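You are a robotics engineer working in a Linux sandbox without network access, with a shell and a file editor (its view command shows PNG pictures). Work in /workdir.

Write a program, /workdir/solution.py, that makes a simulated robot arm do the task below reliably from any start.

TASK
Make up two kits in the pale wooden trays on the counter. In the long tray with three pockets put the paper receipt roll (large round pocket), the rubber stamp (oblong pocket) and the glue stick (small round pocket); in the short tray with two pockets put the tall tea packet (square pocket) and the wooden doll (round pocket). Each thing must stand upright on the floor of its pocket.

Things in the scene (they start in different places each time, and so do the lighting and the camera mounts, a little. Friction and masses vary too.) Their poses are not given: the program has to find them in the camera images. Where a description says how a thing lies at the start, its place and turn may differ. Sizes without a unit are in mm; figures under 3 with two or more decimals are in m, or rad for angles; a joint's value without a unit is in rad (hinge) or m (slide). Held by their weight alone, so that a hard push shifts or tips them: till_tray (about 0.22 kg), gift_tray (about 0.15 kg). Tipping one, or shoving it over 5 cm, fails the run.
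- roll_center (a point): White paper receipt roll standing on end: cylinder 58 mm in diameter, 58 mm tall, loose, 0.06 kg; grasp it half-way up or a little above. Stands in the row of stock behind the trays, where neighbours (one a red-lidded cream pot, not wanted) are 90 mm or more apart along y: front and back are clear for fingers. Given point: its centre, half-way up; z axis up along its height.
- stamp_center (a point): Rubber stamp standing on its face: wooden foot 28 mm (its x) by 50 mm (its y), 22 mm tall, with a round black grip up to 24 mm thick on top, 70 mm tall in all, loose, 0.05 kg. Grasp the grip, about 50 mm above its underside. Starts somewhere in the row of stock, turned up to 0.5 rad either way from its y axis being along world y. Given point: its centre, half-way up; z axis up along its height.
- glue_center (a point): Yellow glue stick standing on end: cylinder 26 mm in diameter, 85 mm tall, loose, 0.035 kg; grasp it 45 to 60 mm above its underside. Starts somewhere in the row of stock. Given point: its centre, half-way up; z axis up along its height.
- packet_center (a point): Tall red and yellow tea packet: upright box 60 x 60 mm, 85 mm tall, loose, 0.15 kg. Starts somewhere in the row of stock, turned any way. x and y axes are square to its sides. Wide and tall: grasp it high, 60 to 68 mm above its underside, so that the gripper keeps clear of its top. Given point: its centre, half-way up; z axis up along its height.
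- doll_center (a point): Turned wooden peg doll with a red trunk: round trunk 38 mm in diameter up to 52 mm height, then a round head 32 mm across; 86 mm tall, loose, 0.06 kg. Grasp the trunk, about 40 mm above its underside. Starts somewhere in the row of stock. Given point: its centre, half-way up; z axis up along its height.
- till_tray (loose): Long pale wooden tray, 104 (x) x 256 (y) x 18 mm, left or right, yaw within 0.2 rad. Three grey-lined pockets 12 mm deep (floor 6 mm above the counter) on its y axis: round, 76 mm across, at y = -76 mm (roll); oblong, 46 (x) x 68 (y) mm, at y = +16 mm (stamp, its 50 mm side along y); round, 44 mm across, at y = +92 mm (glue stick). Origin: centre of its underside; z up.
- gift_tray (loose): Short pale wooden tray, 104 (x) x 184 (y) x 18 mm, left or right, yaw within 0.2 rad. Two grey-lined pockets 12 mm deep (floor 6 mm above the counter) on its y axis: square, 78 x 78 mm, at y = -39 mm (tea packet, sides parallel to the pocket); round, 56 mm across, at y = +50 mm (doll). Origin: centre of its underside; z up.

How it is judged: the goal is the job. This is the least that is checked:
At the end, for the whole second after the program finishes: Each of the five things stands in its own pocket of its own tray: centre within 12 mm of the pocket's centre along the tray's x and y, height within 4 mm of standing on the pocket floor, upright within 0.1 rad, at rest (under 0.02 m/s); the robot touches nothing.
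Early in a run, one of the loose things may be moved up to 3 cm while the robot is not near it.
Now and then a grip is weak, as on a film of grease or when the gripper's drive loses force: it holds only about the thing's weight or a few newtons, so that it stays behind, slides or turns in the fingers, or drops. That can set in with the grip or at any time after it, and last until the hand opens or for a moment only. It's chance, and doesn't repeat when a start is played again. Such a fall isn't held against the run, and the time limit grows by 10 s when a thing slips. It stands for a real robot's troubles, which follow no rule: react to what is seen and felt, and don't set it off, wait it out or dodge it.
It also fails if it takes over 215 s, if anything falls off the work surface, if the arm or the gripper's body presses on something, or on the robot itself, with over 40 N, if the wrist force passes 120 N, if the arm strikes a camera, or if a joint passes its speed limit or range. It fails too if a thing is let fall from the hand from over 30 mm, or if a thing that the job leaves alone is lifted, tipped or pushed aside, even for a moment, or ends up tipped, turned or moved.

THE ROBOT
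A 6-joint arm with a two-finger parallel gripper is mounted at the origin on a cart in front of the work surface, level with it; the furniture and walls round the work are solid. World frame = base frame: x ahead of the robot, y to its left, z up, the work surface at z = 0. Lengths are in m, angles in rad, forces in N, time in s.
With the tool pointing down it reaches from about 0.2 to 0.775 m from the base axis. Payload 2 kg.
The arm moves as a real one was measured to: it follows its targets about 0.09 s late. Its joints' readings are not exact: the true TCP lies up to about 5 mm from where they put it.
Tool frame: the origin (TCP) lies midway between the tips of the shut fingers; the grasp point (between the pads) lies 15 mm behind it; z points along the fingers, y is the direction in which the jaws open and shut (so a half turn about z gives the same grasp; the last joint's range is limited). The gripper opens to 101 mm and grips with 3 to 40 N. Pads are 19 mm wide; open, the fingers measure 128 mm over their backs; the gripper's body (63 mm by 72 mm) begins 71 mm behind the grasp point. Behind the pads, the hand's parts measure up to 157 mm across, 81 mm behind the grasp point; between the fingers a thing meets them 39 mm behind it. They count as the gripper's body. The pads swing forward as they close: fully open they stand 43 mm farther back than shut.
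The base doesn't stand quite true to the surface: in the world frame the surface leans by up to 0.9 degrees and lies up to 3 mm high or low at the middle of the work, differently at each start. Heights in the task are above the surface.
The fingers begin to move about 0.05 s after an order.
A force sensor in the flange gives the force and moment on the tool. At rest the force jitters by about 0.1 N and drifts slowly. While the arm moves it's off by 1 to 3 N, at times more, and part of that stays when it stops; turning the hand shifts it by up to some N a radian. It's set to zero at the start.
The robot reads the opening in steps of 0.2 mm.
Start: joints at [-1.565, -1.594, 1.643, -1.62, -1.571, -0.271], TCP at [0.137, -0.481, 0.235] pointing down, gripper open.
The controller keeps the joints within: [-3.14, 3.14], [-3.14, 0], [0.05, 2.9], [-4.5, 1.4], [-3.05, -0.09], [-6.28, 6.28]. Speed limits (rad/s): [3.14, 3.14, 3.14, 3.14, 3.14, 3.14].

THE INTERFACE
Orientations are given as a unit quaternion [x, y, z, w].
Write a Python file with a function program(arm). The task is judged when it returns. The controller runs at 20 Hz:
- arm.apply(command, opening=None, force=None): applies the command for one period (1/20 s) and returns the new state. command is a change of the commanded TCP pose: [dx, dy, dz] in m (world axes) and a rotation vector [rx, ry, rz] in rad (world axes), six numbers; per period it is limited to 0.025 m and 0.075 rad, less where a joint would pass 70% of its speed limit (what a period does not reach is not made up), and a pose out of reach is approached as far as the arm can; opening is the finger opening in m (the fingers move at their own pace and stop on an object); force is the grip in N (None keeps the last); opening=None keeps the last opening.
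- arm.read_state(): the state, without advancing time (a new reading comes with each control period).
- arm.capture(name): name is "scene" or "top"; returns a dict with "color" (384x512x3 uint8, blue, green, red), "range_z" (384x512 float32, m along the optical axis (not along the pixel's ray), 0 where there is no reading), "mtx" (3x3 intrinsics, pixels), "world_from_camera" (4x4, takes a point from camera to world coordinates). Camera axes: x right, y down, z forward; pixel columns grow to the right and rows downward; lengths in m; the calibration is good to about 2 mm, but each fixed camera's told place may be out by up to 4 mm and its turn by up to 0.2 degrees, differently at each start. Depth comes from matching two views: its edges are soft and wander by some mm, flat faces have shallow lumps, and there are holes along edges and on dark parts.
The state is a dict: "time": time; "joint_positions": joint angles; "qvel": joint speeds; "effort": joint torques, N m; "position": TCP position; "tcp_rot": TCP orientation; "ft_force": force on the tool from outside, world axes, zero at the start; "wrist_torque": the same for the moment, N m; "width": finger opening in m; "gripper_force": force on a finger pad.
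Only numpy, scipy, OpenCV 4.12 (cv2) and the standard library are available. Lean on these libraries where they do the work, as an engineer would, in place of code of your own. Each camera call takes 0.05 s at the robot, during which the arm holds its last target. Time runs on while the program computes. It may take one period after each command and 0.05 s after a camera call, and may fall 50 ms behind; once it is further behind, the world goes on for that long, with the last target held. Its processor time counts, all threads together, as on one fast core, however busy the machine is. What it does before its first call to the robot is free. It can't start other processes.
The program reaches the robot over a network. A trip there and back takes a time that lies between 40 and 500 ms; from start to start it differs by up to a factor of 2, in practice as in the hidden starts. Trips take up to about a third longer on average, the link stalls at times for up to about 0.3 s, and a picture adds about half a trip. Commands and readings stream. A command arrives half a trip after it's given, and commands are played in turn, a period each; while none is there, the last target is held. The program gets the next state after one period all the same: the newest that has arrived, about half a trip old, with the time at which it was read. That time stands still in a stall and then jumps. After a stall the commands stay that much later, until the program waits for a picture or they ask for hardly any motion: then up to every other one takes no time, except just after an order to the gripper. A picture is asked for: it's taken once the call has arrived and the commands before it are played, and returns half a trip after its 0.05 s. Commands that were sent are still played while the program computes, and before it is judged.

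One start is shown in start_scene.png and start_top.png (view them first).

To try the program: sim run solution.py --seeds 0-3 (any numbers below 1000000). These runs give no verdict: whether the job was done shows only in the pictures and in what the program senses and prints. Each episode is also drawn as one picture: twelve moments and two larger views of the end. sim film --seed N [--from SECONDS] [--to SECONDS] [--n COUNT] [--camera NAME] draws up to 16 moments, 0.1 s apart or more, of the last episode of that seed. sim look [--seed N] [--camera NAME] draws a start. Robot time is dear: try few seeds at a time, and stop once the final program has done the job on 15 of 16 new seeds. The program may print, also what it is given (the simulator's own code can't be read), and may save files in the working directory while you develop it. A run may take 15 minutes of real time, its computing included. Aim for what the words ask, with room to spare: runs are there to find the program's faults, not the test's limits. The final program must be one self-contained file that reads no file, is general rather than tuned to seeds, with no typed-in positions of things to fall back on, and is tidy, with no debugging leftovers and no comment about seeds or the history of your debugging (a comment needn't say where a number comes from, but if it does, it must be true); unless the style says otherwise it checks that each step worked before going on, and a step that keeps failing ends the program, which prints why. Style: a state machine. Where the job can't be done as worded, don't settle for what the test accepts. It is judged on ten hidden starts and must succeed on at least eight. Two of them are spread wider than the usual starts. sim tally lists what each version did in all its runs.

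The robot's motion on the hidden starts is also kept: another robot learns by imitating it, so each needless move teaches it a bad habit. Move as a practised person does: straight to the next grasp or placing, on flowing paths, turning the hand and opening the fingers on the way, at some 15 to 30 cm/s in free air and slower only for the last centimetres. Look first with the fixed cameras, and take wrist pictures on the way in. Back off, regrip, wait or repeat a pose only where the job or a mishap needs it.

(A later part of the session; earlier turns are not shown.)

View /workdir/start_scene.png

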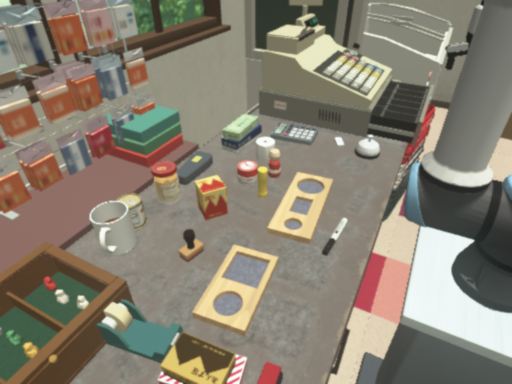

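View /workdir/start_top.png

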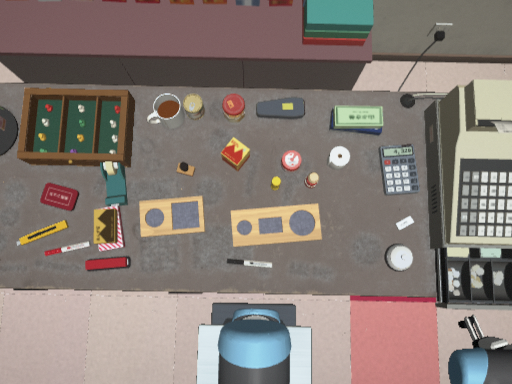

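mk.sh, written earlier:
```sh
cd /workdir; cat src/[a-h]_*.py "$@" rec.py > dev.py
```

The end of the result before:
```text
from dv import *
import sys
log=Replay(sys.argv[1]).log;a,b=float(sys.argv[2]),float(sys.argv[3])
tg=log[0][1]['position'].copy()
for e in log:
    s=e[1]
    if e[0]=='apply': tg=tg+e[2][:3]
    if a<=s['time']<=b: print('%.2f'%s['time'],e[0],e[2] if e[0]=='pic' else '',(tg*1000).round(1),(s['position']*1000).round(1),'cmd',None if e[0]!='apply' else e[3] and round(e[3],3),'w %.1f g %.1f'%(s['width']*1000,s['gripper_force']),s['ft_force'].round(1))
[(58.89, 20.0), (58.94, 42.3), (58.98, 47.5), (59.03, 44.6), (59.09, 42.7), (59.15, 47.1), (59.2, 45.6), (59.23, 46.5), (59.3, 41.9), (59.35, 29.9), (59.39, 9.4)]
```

```bash
cd /workdir && cat > /tmp/e3.py <<'E'
from ed import *
sub('g_job.py',("""        self.doubt = UNKNOWN if abs(robot.width - self.held_width) > 3 * MM else max(self.doubt, doubt)
""","""        if abs(robot.width - self.held_width) > 3 * MM:
            doubt = UNKNOWN
        self.doubt = max(self.doubt, doubt, UNSURE if leaning else 0.0)
"""))
sub('e_world.py',("""        fits = search(name, standing_poses(name), views, self.unclaimed, blockers=self.bodies(), scan_views=views[:1])
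        found = best_of(fits)
        log("start", name, found, [f.quality for f in fits if norm((f.pose - found.pose)[:3, 3]) > .02])
""","""        found = best_of(search(name, standing_poses(name), views, self.unclaimed,
                               blockers=self.bodies(), scan_views=views[:1]))
        log("start", name, found)
"""),
("""            swung = best_of(held_fit(start, across, 0.01, 0.2) for _, start in scan(shape, turns, slides, views, keep=2))
""","""            swung = best_of(held_fit(start, across, 0.01, 0.2)
                            for _, start in scan(shape, turns, slides, views, keep=2))
"""))
sub('f_plan.py',("""        picks.append((cost, attitude, Plan(grip, width, min(width + gap, FULL_OPENING), None, goals_of is pocket_goals)))
""","""        opening = min(width + gap, FULL_OPENING)
        picks.append((cost, attitude, Plan(grip, width, opening, None, goals_of is pocket_goals)))
"""))
E
PYTHONPATH=. python /tmp/e3.py
cat > build.sh <<'E'
cd /workdir; cat src/[a-g]_*.py | grep -vE '^\s*(for f in fits: )?log\(' > solution.py
E
sh build.sh; python -m py_compile solution.py; grep -n 'log' solution.py; awk 'length>120' solution.py; python -m pyflakes solution.py 2>&1 | head; wc -l solution.py; grep -n -B3 -A1 '^# ----' solution.py
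python - <<'E'
import ast,re,collections
s=open('/workdir/solution.py').read()
t=ast.parse(s)
names=collections.Counter(re.findall(r'[A-Za-z_]\w*',s))
for n in ast.walk(t):
    if isinstance(n,(ast.FunctionDef,ast.ClassDef)) and names[n.name]<2: print('unused',n.name)
    if isinstance(n,ast.Name) and isinstance(n.ctx,ast.Store) and names[n.id]<2: print('unused var',n.id)
    if isinstance(n,ast.alias) and names[(n.asname or n.name)]<2: print('unused import',n.name)
    if isinstance(n,ast.FunctionDef):
        st={x.id for x in ast.walk(n) if isinstance(x,ast.Name) and isinstance(x.ctx,ast.Store)}|{a.arg for a in n.args.args}
        ld={x.id for x in ast.walk(n) if isinstance(x,ast.Name) and isinstance(x.ctx,ast.Load)}
        if st-ld-{'_','self'}: print(n.name,st-ld)
E
```

```text
296:        steps = cv2.morphologyEx(self.tones, cv2.MORPH_GRADIENT, np.ones((3, 3), np.uint8))
442:    grid = ndimage.binary_fill_holes(cv2.morphologyEx(grid, cv2.MORPH_CLOSE, np.ones((3, 3), np.uint8)))
1411 solution.py
27-    """The job cannot go on; the message says why."""
28-
29-
30:# ------------------------------------------------------------------ poses
31-
--
74-inverse = np.linalg.inv
75-norm = np.linalg.norm
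76-
77:# ------------------------------------------------------------------ shape models
78-
--
224-}
225-SHAPES = TRAYS | {name: thing.shape for name, thing in THINGS.items()}
226-
227:# ------------------------------------------------------------------ seeing
228-
--
479-    return max(fits, key=lambda found: found.quality, default=Fit(None, 0, 0))
480-
481-
482:# ------------------------------------------------------------------ the robot
483-
--
684-        return picture
685-
686-
687:# ------------------------------------------------------------------ what is where
688-
--
928-        return simplest(*ends)
929-
930-
931:# ------------------------------------------------------------------ planning
932-
--
1103-               + sum(before[pair] for pair in combinations(order, 2)))
1104-
1105-
1106:# ------------------------------------------------------------------ the state machine
1107-
unused program
hides {'self', 'eye'}
```

```bash
cd /workdir && sim run solution.py --seeds 100-103 2>&1 | cut -c1-220
```

```text
seed 100: ran (42.98 s, 1.03 s of it while the program computed)
  peaks (forces smoothed over 0.04 s; joint_speed as a share of its limit): {'wrist_N': 4.48, 'joint_speed': 0.37}
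  printed:
    both kits are made up
seed 101: ran (46.29 s, 1.11 s of it while the program computed)
  peaks (forces smoothed over 0.04 s; joint_speed as a share of its limit): {'wrist_N': 4.9, 'joint_speed': 0.28}
  printed:
    both kits are made up
seed 102: ran (44.61 s, 1.06 s of it while the program computed)
  peaks (forces smoothed over 0.04 s; joint_speed as a share of its limit): {'wrist_N': 5.21, 'joint_speed': 0.37}
  printed:
    weak grip on the doll: gripping again
    both kits are made up
seed 103: ran (45.07 s, 0.89 s of it while the program computed)
  peaks (forces smoothed over 0.04 s; joint_speed as a share of its limit): {'wrist_N': 50.89, 'joint_speed': 0.28}
  printed:
    the glue may have shifted in the fingers: feeling for the floor
    both kits are made up
seed 100 drawn, picture: /workdir/pics/film_48_100.png
seed 101 drawn, picture: /workdir/pics/film_48_101.png
seed 102 drawn, picture: /workdir/pics/film_48_102.png
seed 103 drawn, picture: /workdir/pics/film_48_103.png
4 run
```

View /workdir/pics/film_48_103.png

View /workdir/pics/film_48_100.png

View /workdir/pics/film_48_101.png

View /workdir/pics/film_48_102.png

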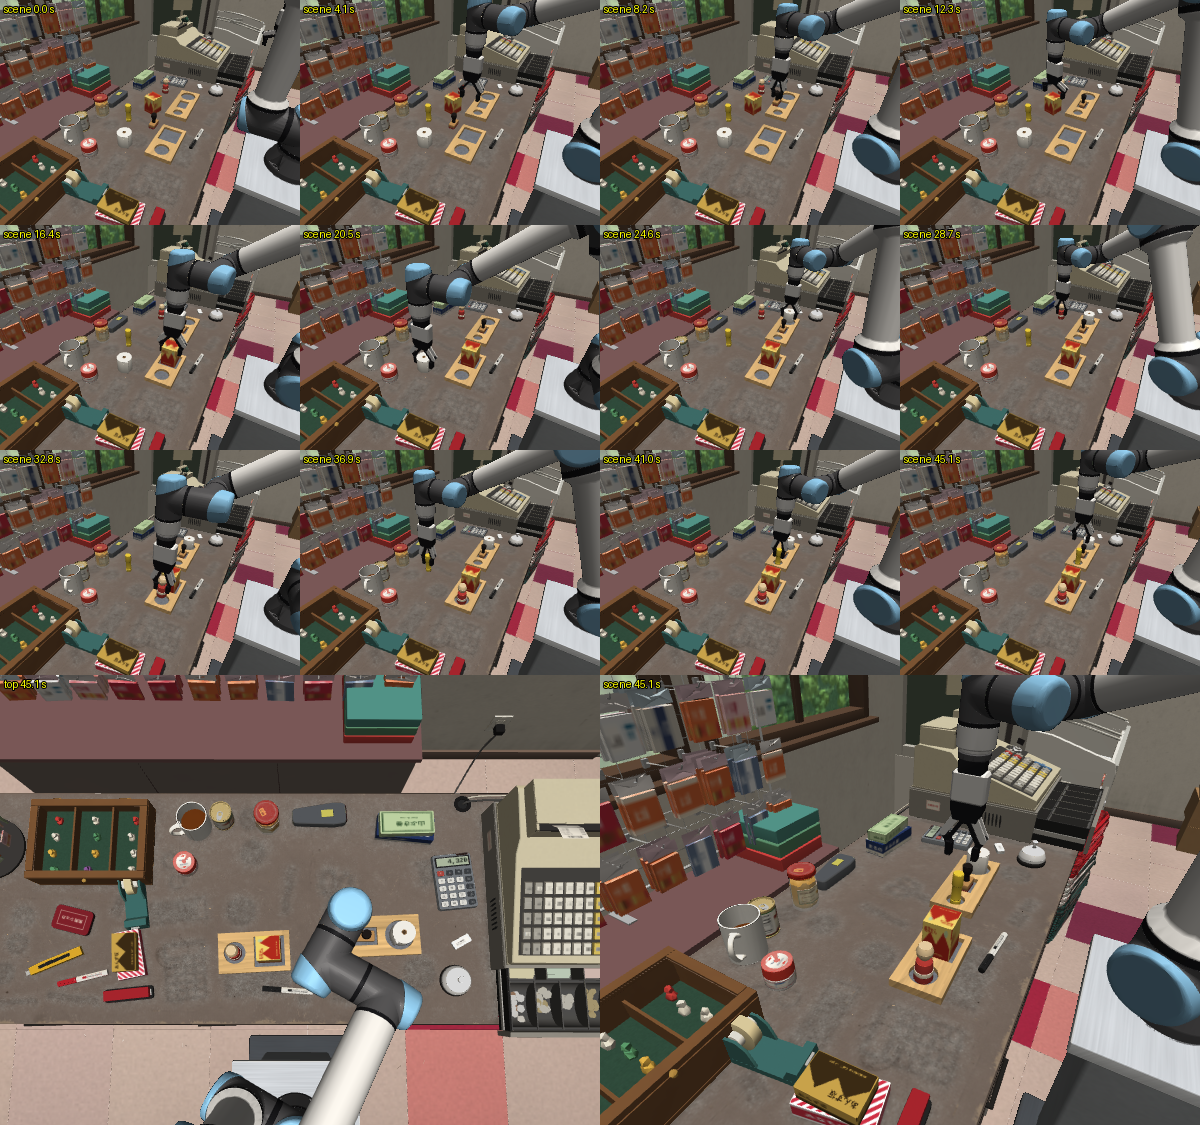

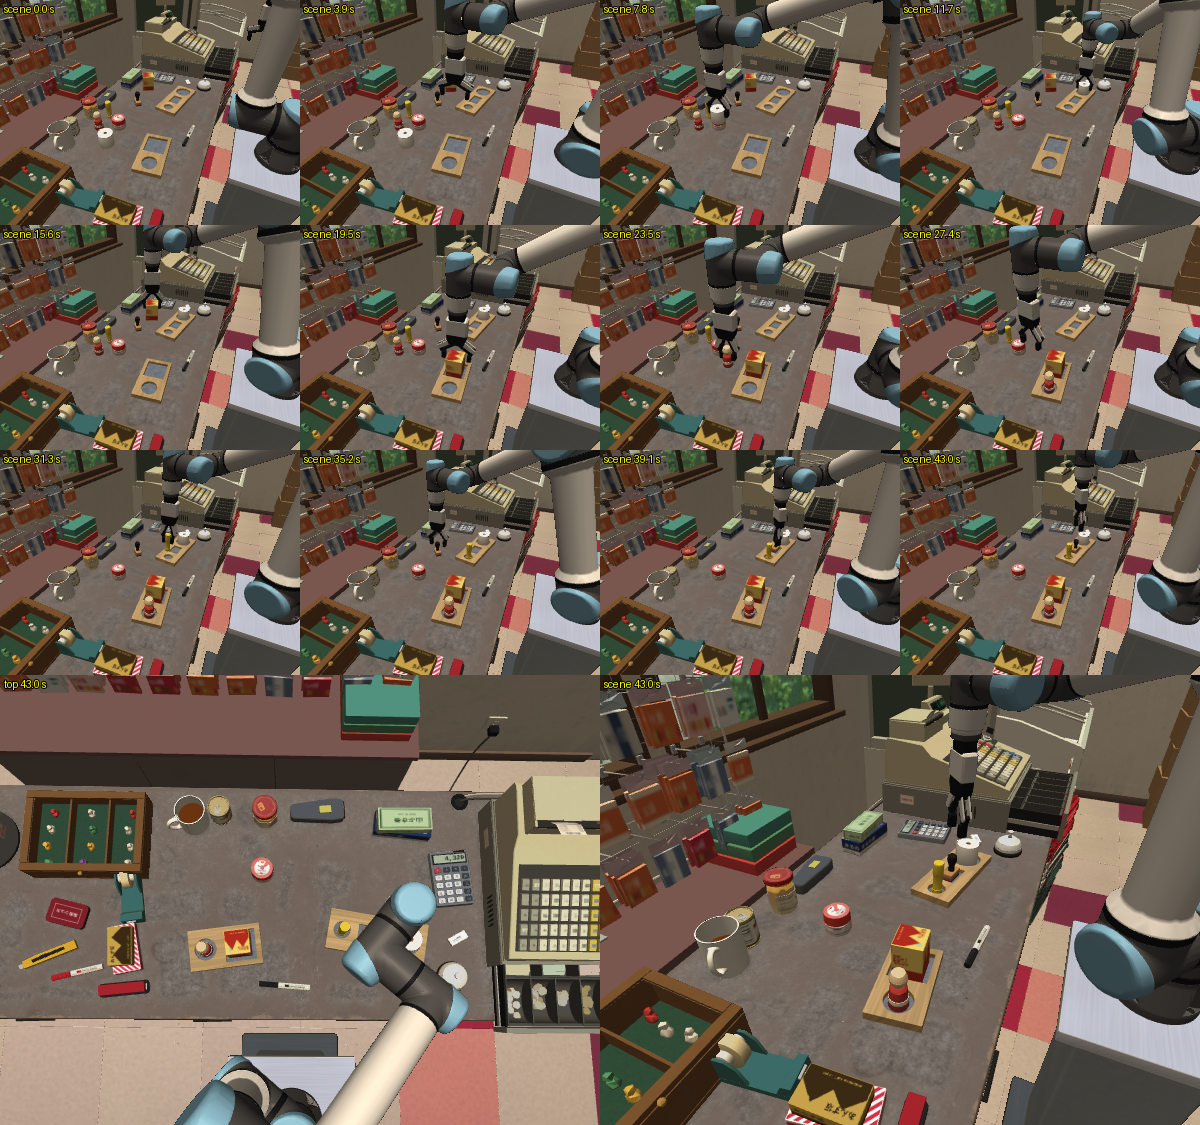

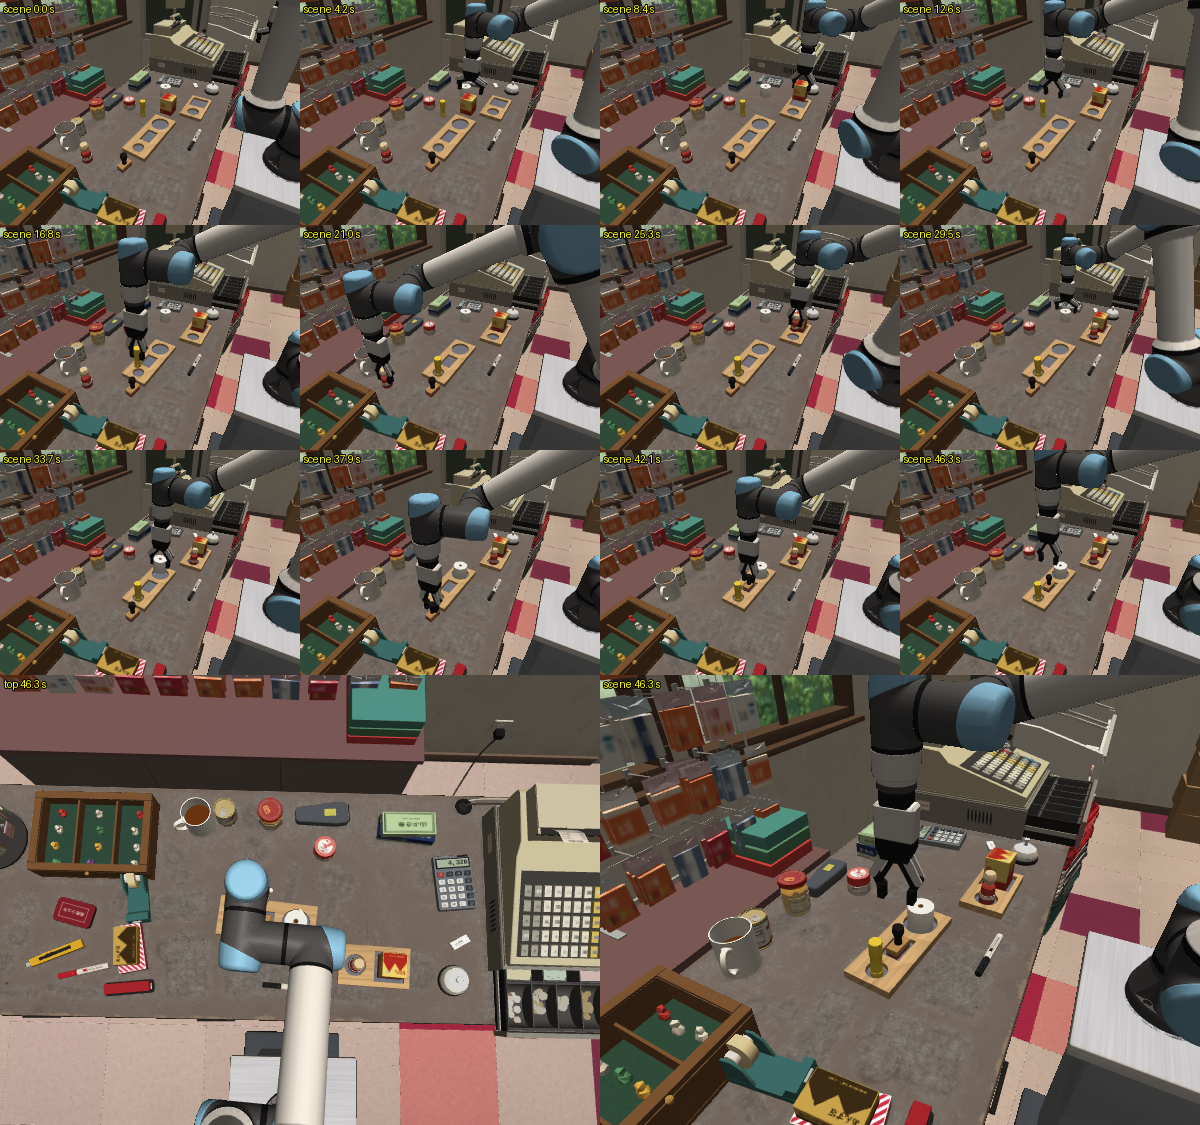

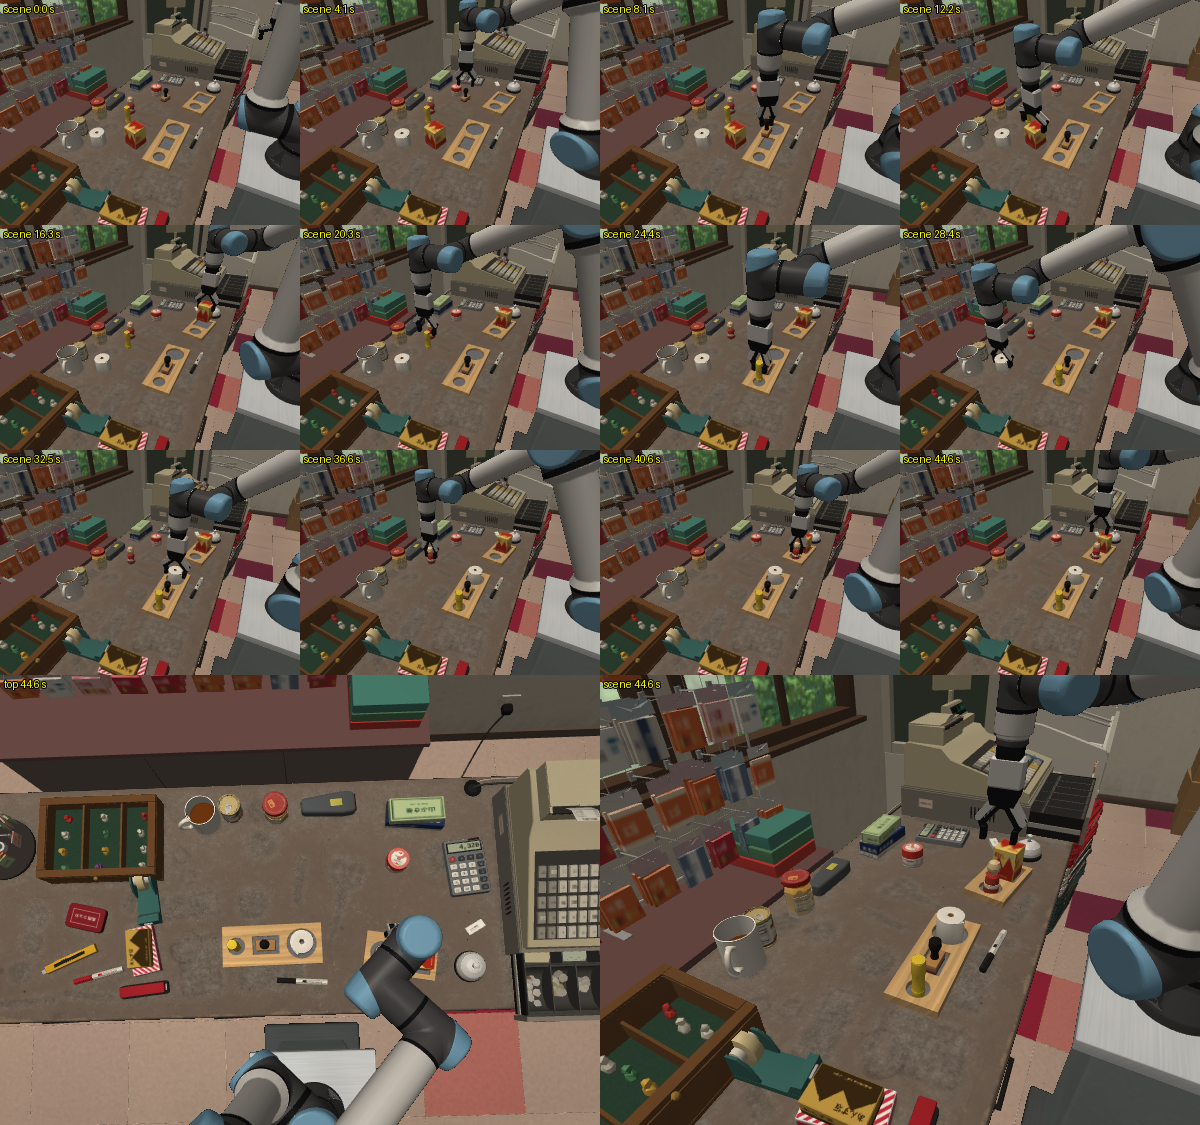

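```bash
cd /workdir && sim film --seed 103 --from 35.5 --to 43 --n 16 --camera scene; sh mk.sh; sim run dev.py --seeds 103 | cut -c1-220
```

```text
picture: /workdir/pics/part_2_103.png
seed 103: ran (45.01 s, 1.07 s of it while the program computed)
  peaks (forces smoothed over 0.04 s; joint_speed as a share of its limit): {'wrist_N': 5.91, 'joint_speed': 0.28}
  printed:
    plan stamp [-0. -0.  0.] [-0.    -0.    -0.022] 0.024 0.058 True
    == reach stamp 0.76
    == grip stamp 5.61
    == aim stamp 8.3
    in hand stamp q0.73 s68 at [ 461. -175.   40.] ax [-0.  0.  1.] yaw 0.06 d [-1.6 -0.3  0.4] r [-0.    0.    0.01] 1
    lowered [] [-0.566 -0.394 -0.552] 0.023 17.608
    == release stamp 10.03
    track doll q0.76 s41 at [ 622. -251.   -0.] ax [ 0. -0.  1.] yaw -0.14 d [16.4 20.8  0. ] r [0.   0.   0.06] [1.]
    plan packet [-0.     0.    -0.224] [-0.    -0.     0.055] 0.06 0.094 True
    == reach packet 10.61
    == grip packet 12.25
    == aim packet 14.76
    in hand packet q0.75 s76 at [426.  71.  43.] ax [-0.  0.  1.] yaw 0.03 d [ 1.4  0.5 -1.1] r [-0.    0.   -0.03] 1
    lowered [] [-0.04  -0.214 -1.42 ] 0.06 21.917
    == release packet 16.59
    plan roll [-0.  0. -0.] [-0. -0. -0.] 0.058 0.092 True
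    == reach roll 17.23
    == grip roll 18.96
    == aim roll 23.26
    in hand roll q0.84 s47 at [ 465. -266.   44.] ax [-0.  0.  1.] yaw -0.04 d [-1.8 -0.2  0.3] r [-0.  0. -0.] 1
    lowered [] [-0.411 -0.508 -0.407] 0.057 21.289
    == release roll 25.08
    plan doll [0. 0. 0.] [-0. -0. -0.] 0.034 0.068 True
    == reach doll 25.69
    == grip doll 27.43
    == aim doll 31.68
    in hand doll q0.84 s36 at [421. 160.  54.] ax [-0.  0.  1.] yaw -0.13 d [ 1.6  0.7 -0.3] r [-0.  0.  0.] 1
    lowered [] [-0.188 -0.477 -0.807] 0.033 18.335
    == release doll 33.63
    track roll q0.80 s61 at [ 468. -270.    6.] ax [-0.  0.  1.] yaw -0.03 d [ 1.1 -3.9  0. ] r [ 0.   -0.    0.01] [1.]
    plan glue [-0. -0. -0.] [-0. -0. -0.] 0.026 0.06 True
    == reach glue 34.23
    == grip glue 36.17
    == aim glue 38.93
    in hand glue q0.88 s47 at [457. -98.  53.] ax [-0.  0.  1.] yaw -0.13 d [-1.4  0.  -0.2] r [-0.  0.  0.] 1
    lowered [] [ 0.296 -0.263 -0.113] 0.025 17.752
    == release glue 40.81
    == finish glue 41.47
    end packet [ 0.735 -0.229] 0.82 roll [ 0.772 -2.717] 0.88 doll [-0.181 -0.474] 0.87 glue [-0.92   1.764] 0.87 stamp [ 1.874 -0.835] 0.8
    both kits are made up
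    LOG data/r31790775.pkl
seed 103 drawn, picture: /workdir/pics/film_49_103.png
1 run
```

View /workdir/pics/part_2_103.png

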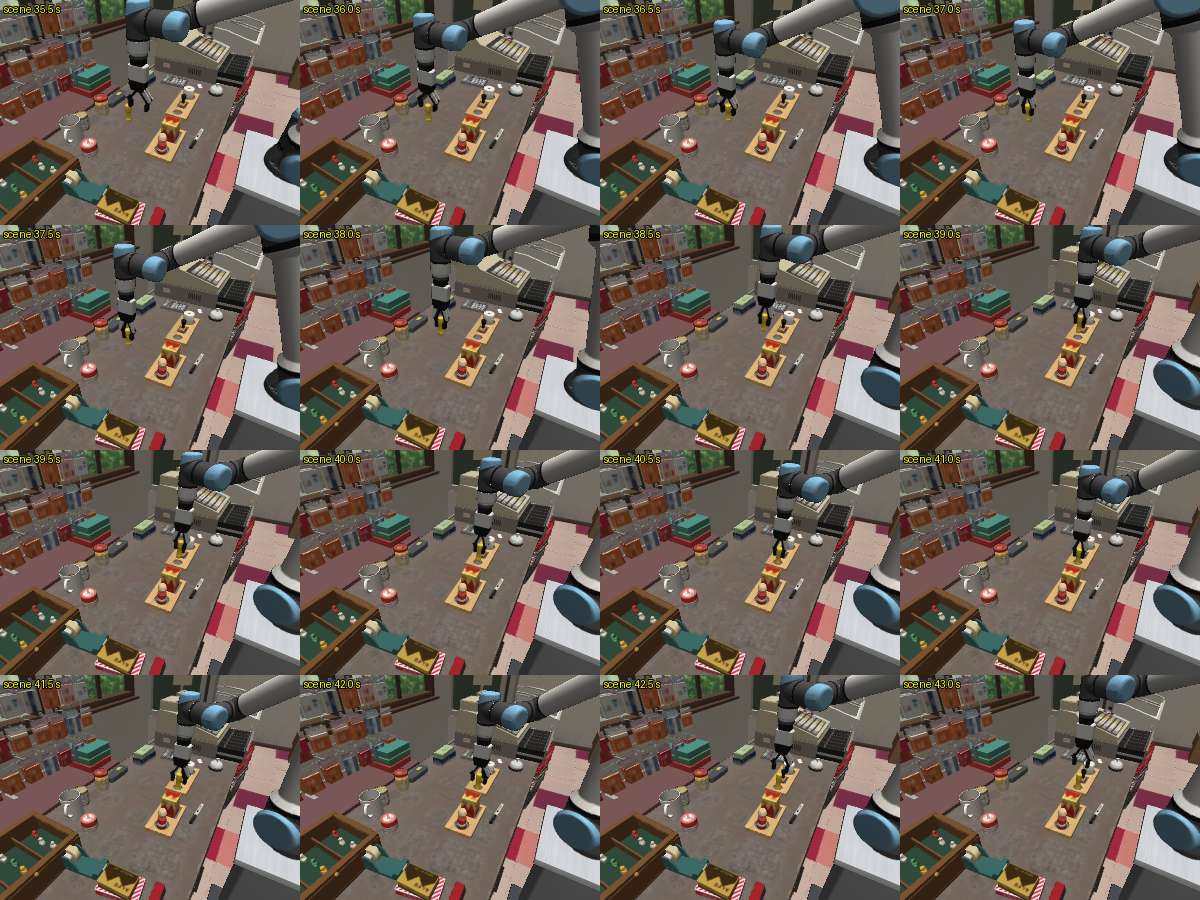

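```bash
cd /workdir && cat > /tmp/e4.py <<'E'
from ed import *
sub('d_robot.py',("OPENING_CHANGE = 0.3 ","GRIP_FORCE, LIGHT_GRIP = 20.0, 6.0\nOPENING_CHANGE = 0.3 "),
("        self.opening = FULL_OPENING\n","        self.opening, self.force = FULL_OPENING, GRIP_FORCE\n"),
("""    def hold(self, periods=1, opening=None, force=None):
        self.opening = self.opening if opening is None else opening
        for _ in range(periods):
            self.state = self.arm.apply(np.zeros(6), self.opening, force)
""","""    def hold(self, periods=1, opening=None):
        self.opening = self.opening if opening is None else opening
        for _ in range(periods):
            self.send(np.zeros(6))
"""),
('''        """Run along the path, changing the opening on the way; False if the alarm stopped it."""
''','''        """Run along the path, changing the opening on the way; False if the alarm stopped it.

        A creeping move ends with a light grip, so that a held thing gives way when it meets the floor.
        """
'''),
("""            goal = arm_from_counter @ pose
""","""            self.force = LIGHT_GRIP if creep and norm((pose - path[-1])[:3, 3]) < 15 * MM else GRIP_FORCE
            goal = arm_from_counter @ pose
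"""),
("self.arm.apply(step, self.opening)","self.arm.apply(step, self.opening, self.force)"))
sub('g_job.py',("GRIP_FORCE = 20.0\n",""),(", opening=0.0, force=GRIP_FORCE)",", opening=0.0)"),
("world.in_hand(self.name, views)","world.in_hand(self.name, views, felt_slip=self.doubt > 0)"))
sub('e_world.py',("def in_hand(self, name, views):","def in_hand(self, name, views, felt_slip):"),
("displaced = not stereo and norm(shift[1:]) > 5 * MM","displaced = not stereo and (felt_slip or norm(shift[1:]) > 5 * MM)"))
E
PYTHONPATH=. python /tmp/e4.py
cat > slide.py <<'E'

_aim=Job.aim; _sl={'glue':8,'doll':5,'stamp':11,'packet':4,'roll':7}
_ih=World.in_hand
def _a(self):
    s=_sl.pop(self.name,0)
    if s:
        self.held=pose_of(-s*MM*UP)@self.held; self.doubt=UNSURE; print('SLIDE',self.name,s)
        World.in_hand=(lambda w,n,v,felt_slip:(w.poses[n],UNSURE)) if self.name in('packet','glue') else _ih
    else: World.in_hand=_ih
    return _aim(self)
_a.__name__='aim'; Job.aim=_a
E
sh mk.sh slide.py; sim run dev.py --seeds 103 | cut -c1-220 | tee /tmp/o.txt
cat > pk.py <<'E'
from dv import *
import sys
a=Replay(sys.argv[1])
st=[e[1] for e in a.log if isinstance(e[1],dict)]
print([(round(s['time'],2),round(float(norm(s['ft_force'])),1),round(s['gripper_force'])) for s in st if norm(s['ft_force'])>7])
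E
python pk.py $(grep -o 'data/r[0-9]*.pkl' /tmp/o.txt)
```

```text
seed 103: ran (50.68 s, 1.35 s of it while the program computed)
  peaks (forces smoothed over 0.04 s; joint_speed as a share of its limit): {'wrist_N': 11.35, 'joint_speed': 0.27}
  printed:
    plan stamp [-0. -0.  0.] [-0.    -0.    -0.022] 0.024 0.058 True
    == reach stamp 0.76
    == grip stamp 5.61
    == aim stamp 8.33
    SLIDE stamp 11
    in hand stamp q0.49 s42 at [ 461. -173.   49.] ax [-0.  0.  1.] yaw 0.10 d [-2.1  1.1 -2. ] r [0.   0.   0.04] 1
      slid q0.69 s68 at [ 461. -174.   40.] ax [-0.  0.  1.] yaw 0.06 d [ -1.7   0.  -10.3] r [-0.  0.  0.] swung q0.70 s65 at [ 462. -179.   41.] ax [0.   0.13 0.99] yaw 0.05 d [-1.1 -4.9 -9.8] r [-0.13  0.    0.  ]
    the stamp may have shifted in the fingers: feeling for the floor
    lowered [] [-0.41  -0.405  0.053] 0.023 9.756
    == release stamp 10.95
    track doll q0.80 s42 at [ 622. -251.   -0.] ax [ 0. -0.  1.] yaw -0.21 d [16.6 21.1  0. ] r [ 0.  0. -0.] [1.]
    plan packet [-0.     0.    -0.224] [-0.    -0.     0.055] 0.06 0.094 True
    == reach packet 11.53
    == grip packet 13.16
    == aim packet 15.68
    SLIDE packet 4
    the packet may have shifted in the fingers: feeling for the floor
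    lowered [0.004] [-0.412 -0.506  3.826] 0.061 8.738
    == release packet 18.13
    plan roll [-0.  0. -0.] [-0. -0. -0.] 0.058 0.092 True
    == reach roll 18.91
    == grip roll 20.77
    == aim roll 24.9
    SLIDE roll 7
    in hand roll q0.84 s47 at [ 465. -264.   47.] ax [-0.  0.  1.] yaw -0.04 d [-2.6  2.1 -4.2] r [-0.  0. -0.] 1
      slid q0.85 s48 at [ 465. -266.   44.] ax [-0.  0.  1.] yaw -0.04 d [-1.9 -0.  -6.6] r [-0.  0. -0.] swung q0.87 s52 at [ 465. -269.   45.] ax [-0.    0.08  1.  ] yaw -0.03 d [-2.  -2.9 -5.6] r [-0.08 -0.    0.  ]
    the roll may have shifted in the fingers: feeling for the floor
    lowered [] [-0.633 -0.135 -0.927] 0.058 7.946
    == release roll 27.62
    plan doll [ 0.  0. -0.] [-0. -0. -0.] 0.034 0.068 True
    == reach doll 28.21
    == grip doll 29.98
    gripped 0.034 7.006 [ 0.407 -0.911  0.417]
    weak grip on the doll: gripping again
    == grip doll 31.47
    == aim doll 35.54
    SLIDE doll 5
    in hand doll q0.69 s18 at [424. 159.  60.] ax [-0.  0.  1.] yaw -0.12 d [ 4.2  0.1 -0. ] r [-0. -0.  0.] 1
      slid q0.82 s34 at [422. 159.  51.] ax [-0.  0.  1.] yaw -0.12 d [ 2.6  0.1 -8.4] r [-0.  0. -0.] swung q0.82 s34 at [422. 159.  51.] ax [0.   0.01 1.  ] yaw -0.12 d [ 2.7 -0.3 -8.4] r [-0.01  0.   -0.  ]
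    the doll may have shifted in the fingers: feeling for the floor
    lowered [] [ 0.033 -0.349 -0.181] 0.034 6.753
    == release doll 38.27
    track roll q0.84 s64 at [ 468. -270.    6.] ax [-0.  0.  1.] yaw 0.00 d [ 0.9 -3.8  0. ] r [ 0.   -0.    0.04] [1.]
    plan glue [-0. -0. -0.] [-0. -0. -0.] 0.026 0.06 True
    == reach glue 38.86
    == grip glue 40.86
    == aim glue 43.63
    SLIDE glue 8
    the glue may have shifted in the fingers: feeling for the floor
    lowered [] [-0.661 -0.343  1.292] 0.026 5.724
    == release glue 46.48
    == finish glue 47.0
    end packet [ 2.77  -0.047] 0.83 roll [ 0.34  -3.103] 0.88 doll [-0.866  2.214] 0.87 glue [-0.692 -1.226] 0.87 stamp [ 0.084 -1.147] 0.84
    both kits are made up
    LOG data/r32168549.pkl
seed 103 drawn, picture: /workdir/pics/film_50_103.png
1 run
[(18.15, 10.9, 8)]
```

```bash
cd /workdir && python pl.py data/r32168549.pkl 30.4 32.4 | cut -c1-150; echo; python pl.py data/r32168549.pkl 44.6 47.0 | cut -c1-150
```

```text
30.91 pic scene [ 620.1 -251.    16.1] [ 620.2 -251.1   16.3] cmd None w 33.8 g 7.0 [ 0.4 -0.9  0.4]
30.91 state  [ 620.1 -251.    16.1] [ 620.2 -251.1   16.3] cmd None w 33.8 g 7.0 [ 0.4 -0.9  0.4]
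30.99 apply  [ 620.1 -251.    16.1] [ 620.2 -251.1   16.3] cmd 0.0 w 34.0 g 4.4 [ 0.1 -0.6  0.3]
31.04 apply  [ 620.1 -251.    16.1] [ 620.2 -251.1   16.3] cmd 0.046 w 34.0 g 4.4 [ 0.2 -0.6  0.6]
31.11 apply  [ 620.1 -251.    16.1] [ 620.2 -251.1   16.3] cmd 0.046 w 34.0 g 4.3 [ 0.2 -0.6  0.6]
31.16 apply  [ 620.1 -251.    16.1] [ 620.2 -251.1   16.3] cmd 0.046 w 34.0 g 4.3 [ 0.  -0.7  0.7]
31.21 apply  [ 620.1 -251.    16.1] [ 620.2 -251.1   16.3] cmd 0.046 w 34.0 g 4.3 [ 0.  -0.8  0.7]
31.25 apply  [ 620.1 -251.    16.1] [ 620.2 -251.1   16.3] cmd 0.046 w 34.0 g 4.3 [ 0.2 -0.8  0.5]
31.30 apply  [ 620.1 -251.    16.1] [ 620.2 -251.1   16.3] cmd 0.046 w 34.0 g 4.3 [ 0.4 -0.7  0.6]
31.35 apply  [ 620.1 -251.    16.1] [ 620.2 -251.1   16.2] cmd 0.046 w 34.0 g 4.3 [-0.2 -0.5  0.5]
31.41 apply  [ 620.1 -251.    16.1] [ 620.2 -251.    16.2] cmd 0.046 w 36.2 g 0.0 [-0.2 -0.3 -0.3]
31.47 apply  [ 620.1 -251.    16.1] [ 620.1 -251.    16.1] cmd 0.046 w 43.3 g 0.0 [-0.5 -0.4 -0.7]
31.52 apply  [ 620.1 -251.    16.1] [ 620.1 -251.    16.1] cmd 0.0 w 45.9 g 0.0 [-0.5 -0.6 -0.4]
31.54 apply  [ 620.1 -251.    16.1] [ 620.1 -251.    16.1] cmd 0.0 w 45.9 g 0.0 [-0.  -0.7 -0.6]
31.61 apply  [ 620.1 -251.    16.1] [ 620.1 -251.    16.1] cmd 0.0 w 45.9 g 0.0 [-0.1 -0.6 -0.3]
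32.17 pic scene [ 620.1 -251.    16.1] [ 620.3 -251.1   16.5] cmd None w 33.1 g 18.5 [-0.1 -0.4  2.4]
32.17 state  [ 620.1 -251.    16.1] [ 620.3 -251.1   16.5] cmd None w 33.1 g 18.5 [-0.1 -0.4  2.4]
32.32 apply  [ 620.1 -251.    16.1] [ 620.3 -251.1   16.5] cmd 0.0 w 33.1 g 18.5 [-0.3 -0.4  2.7]
32.36 apply  [ 620.1 -251.    16.6] [ 620.3 -251.1   16.5] cmd 0.0 w 33.1 g 18.5 [-0.4 -0.3  2.3]

44.62 apply  [454.9 -98.   67.4] [454.7 -97.9  82.8] cmd 0.0 w 25.2 g 17.8 [ 0.2  0.1 -0.4]
44.67 apply  [454.9 -98.   59.6] [454.7 -97.9  82.8] cmd 0.0 w 25.2 g 17.8 [ 0.3  0.1 -0.3]
44.73 apply  [455. -98.  53.] [454.7 -98.   82.8] cmd 0.0 w 25.2 g 17.8 [ 0.1 -0.3 -0.4]
44.78 apply  [455.  -98.1  47.6] [454.7 -97.9  82.8] cmd 0.0 w 25.2 g 17.8 [ 0.  -0.1 -0.3]
44.83 apply  [455.1 -98.1  43.6] [454.7 -97.9  82.7] cmd 0.0 w 25.2 g 17.8 [ 0.3 -0.1 -0.4]
44.88 apply  [455.1 -98.1  41.7] [454.8 -98.   82.2] cmd 0.0 w 25.2 g 17.8 [-0.  -0.2  0.2]
44.90 apply  [455.1 -98.1  40.7] [454.8 -98.   81.7] cmd 0.0 w 25.2 g 17.8 [-0.1 -0.1  0. ]
44.98 apply  [455.1 -98.1  40.1] [455. -98.  78.] cmd 0.0 w 25.2 g 17.8 [ 0.2 -0.1  0.4]
45.01 apply  [455.1 -98.1  39.6] [455.1 -98.1  75.1] cmd 0.0 w 25.2 g 17.8 [-0.2  0.1  0.4]
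45.06 apply  [455.1 -98.1  39. ] [455.2 -98.1  69.1] cmd 0.0 w 25.2 g 17.8 [-0.2 -0.1 -0.1]
45.13 apply  [455.1 -98.1  38.4] [455.  -98.   58.7] cmd 0.0 w 25.2 g 17.8 [-0.4  0.  -0.6]
45.17 apply  [455.1 -98.1  37.8] [454.9 -98.   54.4] cmd 0.0 w 25.2 g 17.8 [-0.4 -0.2 -0.2]
45.23 apply  [455.1 -98.1  37.2] [454.9 -98.   48.1] cmd 0.0 w 25.7 g 5.7 [-0.6 -1.  -0.1]
45.27 apply  [455.1 -98.1  36.6] [454.8 -97.9  44.3] cmd 0.0 w 25.7 g 5.7 [-0.5 -0.4 -0.5]
45.33 apply  [455.1 -98.1  36. ] [454.9 -98.   42.1] cmd 0.0 w 25.7 g 5.7 [-0.  -0.1 -0.4]
45.38 apply  [455.1 -98.1  35.4] [455.  -98.   40.7] cmd 0.0 w 25.7 g 5.6 [ 0.2 -0.6 -0.7]
45.42 apply  [455.2 -98.1  34.8] [455.  -98.   40.1] cmd 0.0 w 25.7 g 5.6 [-0.7 -1.  -0.1]
45.48 apply  [455.2 -98.1  34.2] [455.1 -98.   39.5] cmd 0.0 w 25.7 g 5.6 [-0.4 -0.3 -0. ]
45.51 apply  [455.2 -98.1  33.7] [455.1 -98.   39.1] cmd 0.0 w 25.7 g 5.6 [-0.2 -0.5 -0.5]
45.57 apply  [455.2 -98.1  33.1] [455.1 -98.   38.4] cmd 0.0 w 25.7 g 5.6 [-0.5 -0.6 -0.1]
45.62 apply  [455.2 -98.1  32.5] [455.1 -98.   37.8] cmd 0.0 w 25.7 g 5.6 [-0.3  0.2 -0.1]
45.68 apply  [455.2 -98.1  31.9] [455.1 -98.   37. ] cmd 0.0 w 25.7 g 5.6 [ 0.1 -0.2 -0.2]
45.72 apply  [455.2 -98.1  31.3] [455.1 -98.   36.6] cmd 0.0 w 25.7 g 5.6 [-0.2 -0.2 -0.4]
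45.77 apply  [455.2 -98.   30.7] [455.1 -98.   36.1] cmd 0.0 w 25.7 g 5.6 [-0.   0.1 -0.3]
45.82 apply  [455.2 -98.   30.1] [455.1 -98.   35.5] cmd 0.0 w 25.7 g 5.7 [ 0.1 -0.1  0.7]
45.83 apply  [455.2 -98.   29.6] [455.2 -98.   35.3] cmd 0.0 w 25.7 g 5.7 [-0.1 -0.1  1.1]
45.88 apply  [455.2 -98.   29.4] [455.2 -98.1  34.8] cmd 0.0 w 25.7 g 5.7 [-0.6 -0.3  0.7]
45.98 apply  [455.2 -98.   29.1] [455.2 -98.1  33.6] cmd 0.0 w 25.7 g 5.7 [-0.3 -0.5  1. ]
46.03 apply  [455.2 -98.   28.8] [455.2 -98.1  33. ] cmd 0.0 w 25.7 g 5.7 [-0.4 -0.3  1.1]
46.08 apply  [455.2 -98.   28.5] [455.2 -98.1  32.5] cmd 0.0 w 25.7 g 5.7 [-0.4 -0.2  1.4]
46.11 apply  [455.2 -98.   28.2] [455.2 -98.1  32.1] cmd 0.0 w 25.7 g 5.7 [-0.4 -0.1  0.8]
46.16 apply  [455.2 -98.   27.9] [455.2 -98.1  31.5] cmd 0.0 w 25.7 g 5.7 [-0.9 -0.1  1.1]
46.23 apply  [455.2 -98.   27.9] [455.2 -98.1  30.6] cmd 0.0 w 25.7 g 5.7 [-1.  -0.1  1.2]
46.28 apply  [455.2 -98.   27.9] [455.2 -98.1  30.1] cmd 0.0 w 25.7 g 5.7 [-0.6 -0.2  1. ]
46.31 apply  [455.2 -98.   27.9] [455.2 -98.1  29.9] cmd 0.0 w 25.7 g 5.7 [-0.7 -0.4  0.9]
46.36 apply  [455.2 -98.   27.9] [455.2 -98.1  29.5] cmd 0.0 w 25.7 g 5.7 [-0.6 -0.2  0.9]
46.42 apply  [455.2 -98.   27.9] [455.2 -98.1  29.1] cmd 0.0 w 25.7 g 5.7 [-0.7 -0.   1.1]
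46.48 apply  [455.2 -98.   27.9] [455.2 -98.1  28.7] cmd 0.0 w 25.7 g 5.7 [-0.7 -0.3  1.3]
46.52 apply  [455.2 -98.   27.9] [455.3 -98.1  28.5] cmd 0.048 w 25.7 g 5.7 [-0.2 -0.6  1.3]
47.00 pic top [455.2 -98.   27.9] [455.2 -98.   27.9] cmd None w 44.5 g 0.0 [-0.1 -0.2  0.1]
47.00 state  [455.2 -98.   27.9] [455.2 -98.   27.9] cmd None w 44.5 g 0.0 [-0.1 -0.2  0.1]
47.00 apply  [455.2 -98.   28.3] [455.2 -98.   27.9] cmd 0.048 w 44.5 g 0.0 [-0.1 -0.2  0.1]
47.00 apply  [455.2 -98.   29.7] [455.2 -98.   27.9] cmd 0.048 w 44.5 g 0.0 [-0.1 -0.2  0.1]
```

```bash
cd /workdir && sh build.sh && awk 'length>120' solution.py; cat > ends.py <<'E'
import cv2,sys,glob,numpy as np,re
ims=[]
for s in sys.argv[1:]:
    f=max(glob.glob(f'pics/film_*_{s}.png'),key=lambda f:int(f.split('_')[1])); im=cv2.imread(f)
    a=cv2.resize(im[675+130:675+350,140:500],None,fx=1.5,fy=1.5); b=cv2.resize(im[675+130:675+350,600+130:600+490],None,fx=1.5,fy=1.5,interpolation=cv2.INTER_CUBIC)
    c=cv2.resize(im[50:160,55:235],(540,330),interpolation=cv2.INTER_CUBIC)
    r=np.hstack([c,b,a]); cv2.putText(r,s,(5,25),0,.9,(0,255,255),2); ims.append(r)
cv2.imwrite('pics/z.png',np.vstack(ims))
E
sim run solution.py --seeds 110-113 2>&1 | cut -c1-200; python ends.py 110 111 112 113
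```

View /workdir/pics/z.png

```text
seed 110: ran (46.23 s, 1.0 s of it while the program computed)
  peaks (forces smoothed over 0.04 s; joint_speed as a share of its limit): {'wrist_N': 5.62, 'joint_speed': 0.28}
  printed:
    both kits are made up
seed 111: ran (41.54 s, 1.08 s of it while the program computed)
  peaks (forces smoothed over 0.04 s; joint_speed as a share of its limit): {'wrist_N': 5.42, 'joint_speed': 0.3}
  printed:
    both kits are made up
seed 112: ran (47.63 s, 0.98 s of it while the program computed)
  peaks (forces smoothed over 0.04 s; joint_speed as a share of its limit): {'wrist_N': 4.32, 'joint_speed': 0.48}
  printed:
    the doll may have shifted in the fingers: feeling for the floor
    both kits are made up
seed 113: ran (2.62 s, 0.28 s of it while the program computed)
  peaks (forces smoothed over 0.04 s; joint_speed as a share of its limit): {'wrist_N': 0.03, 'joint_speed': 0.0}
  printed:
    stopped: cannot see the stamp
seed 110 drawn, picture: /workdir/pics/film_54_110.png
seed 111 drawn, picture: /workdir/pics/film_54_111.png
seed 112 drawn, picture: /workdir/pics/film_54_112.png
4 run
Traceback (most recent call last):
  File "/workdir/ends.py", line 4, in <module>
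    f=max(glob.glob(f'pics/film_*_{s}.png'),key=lambda f:int(f.split('_')[1])); im=cv2.imread(f)
ValueError: max() iterable argument is empty
```

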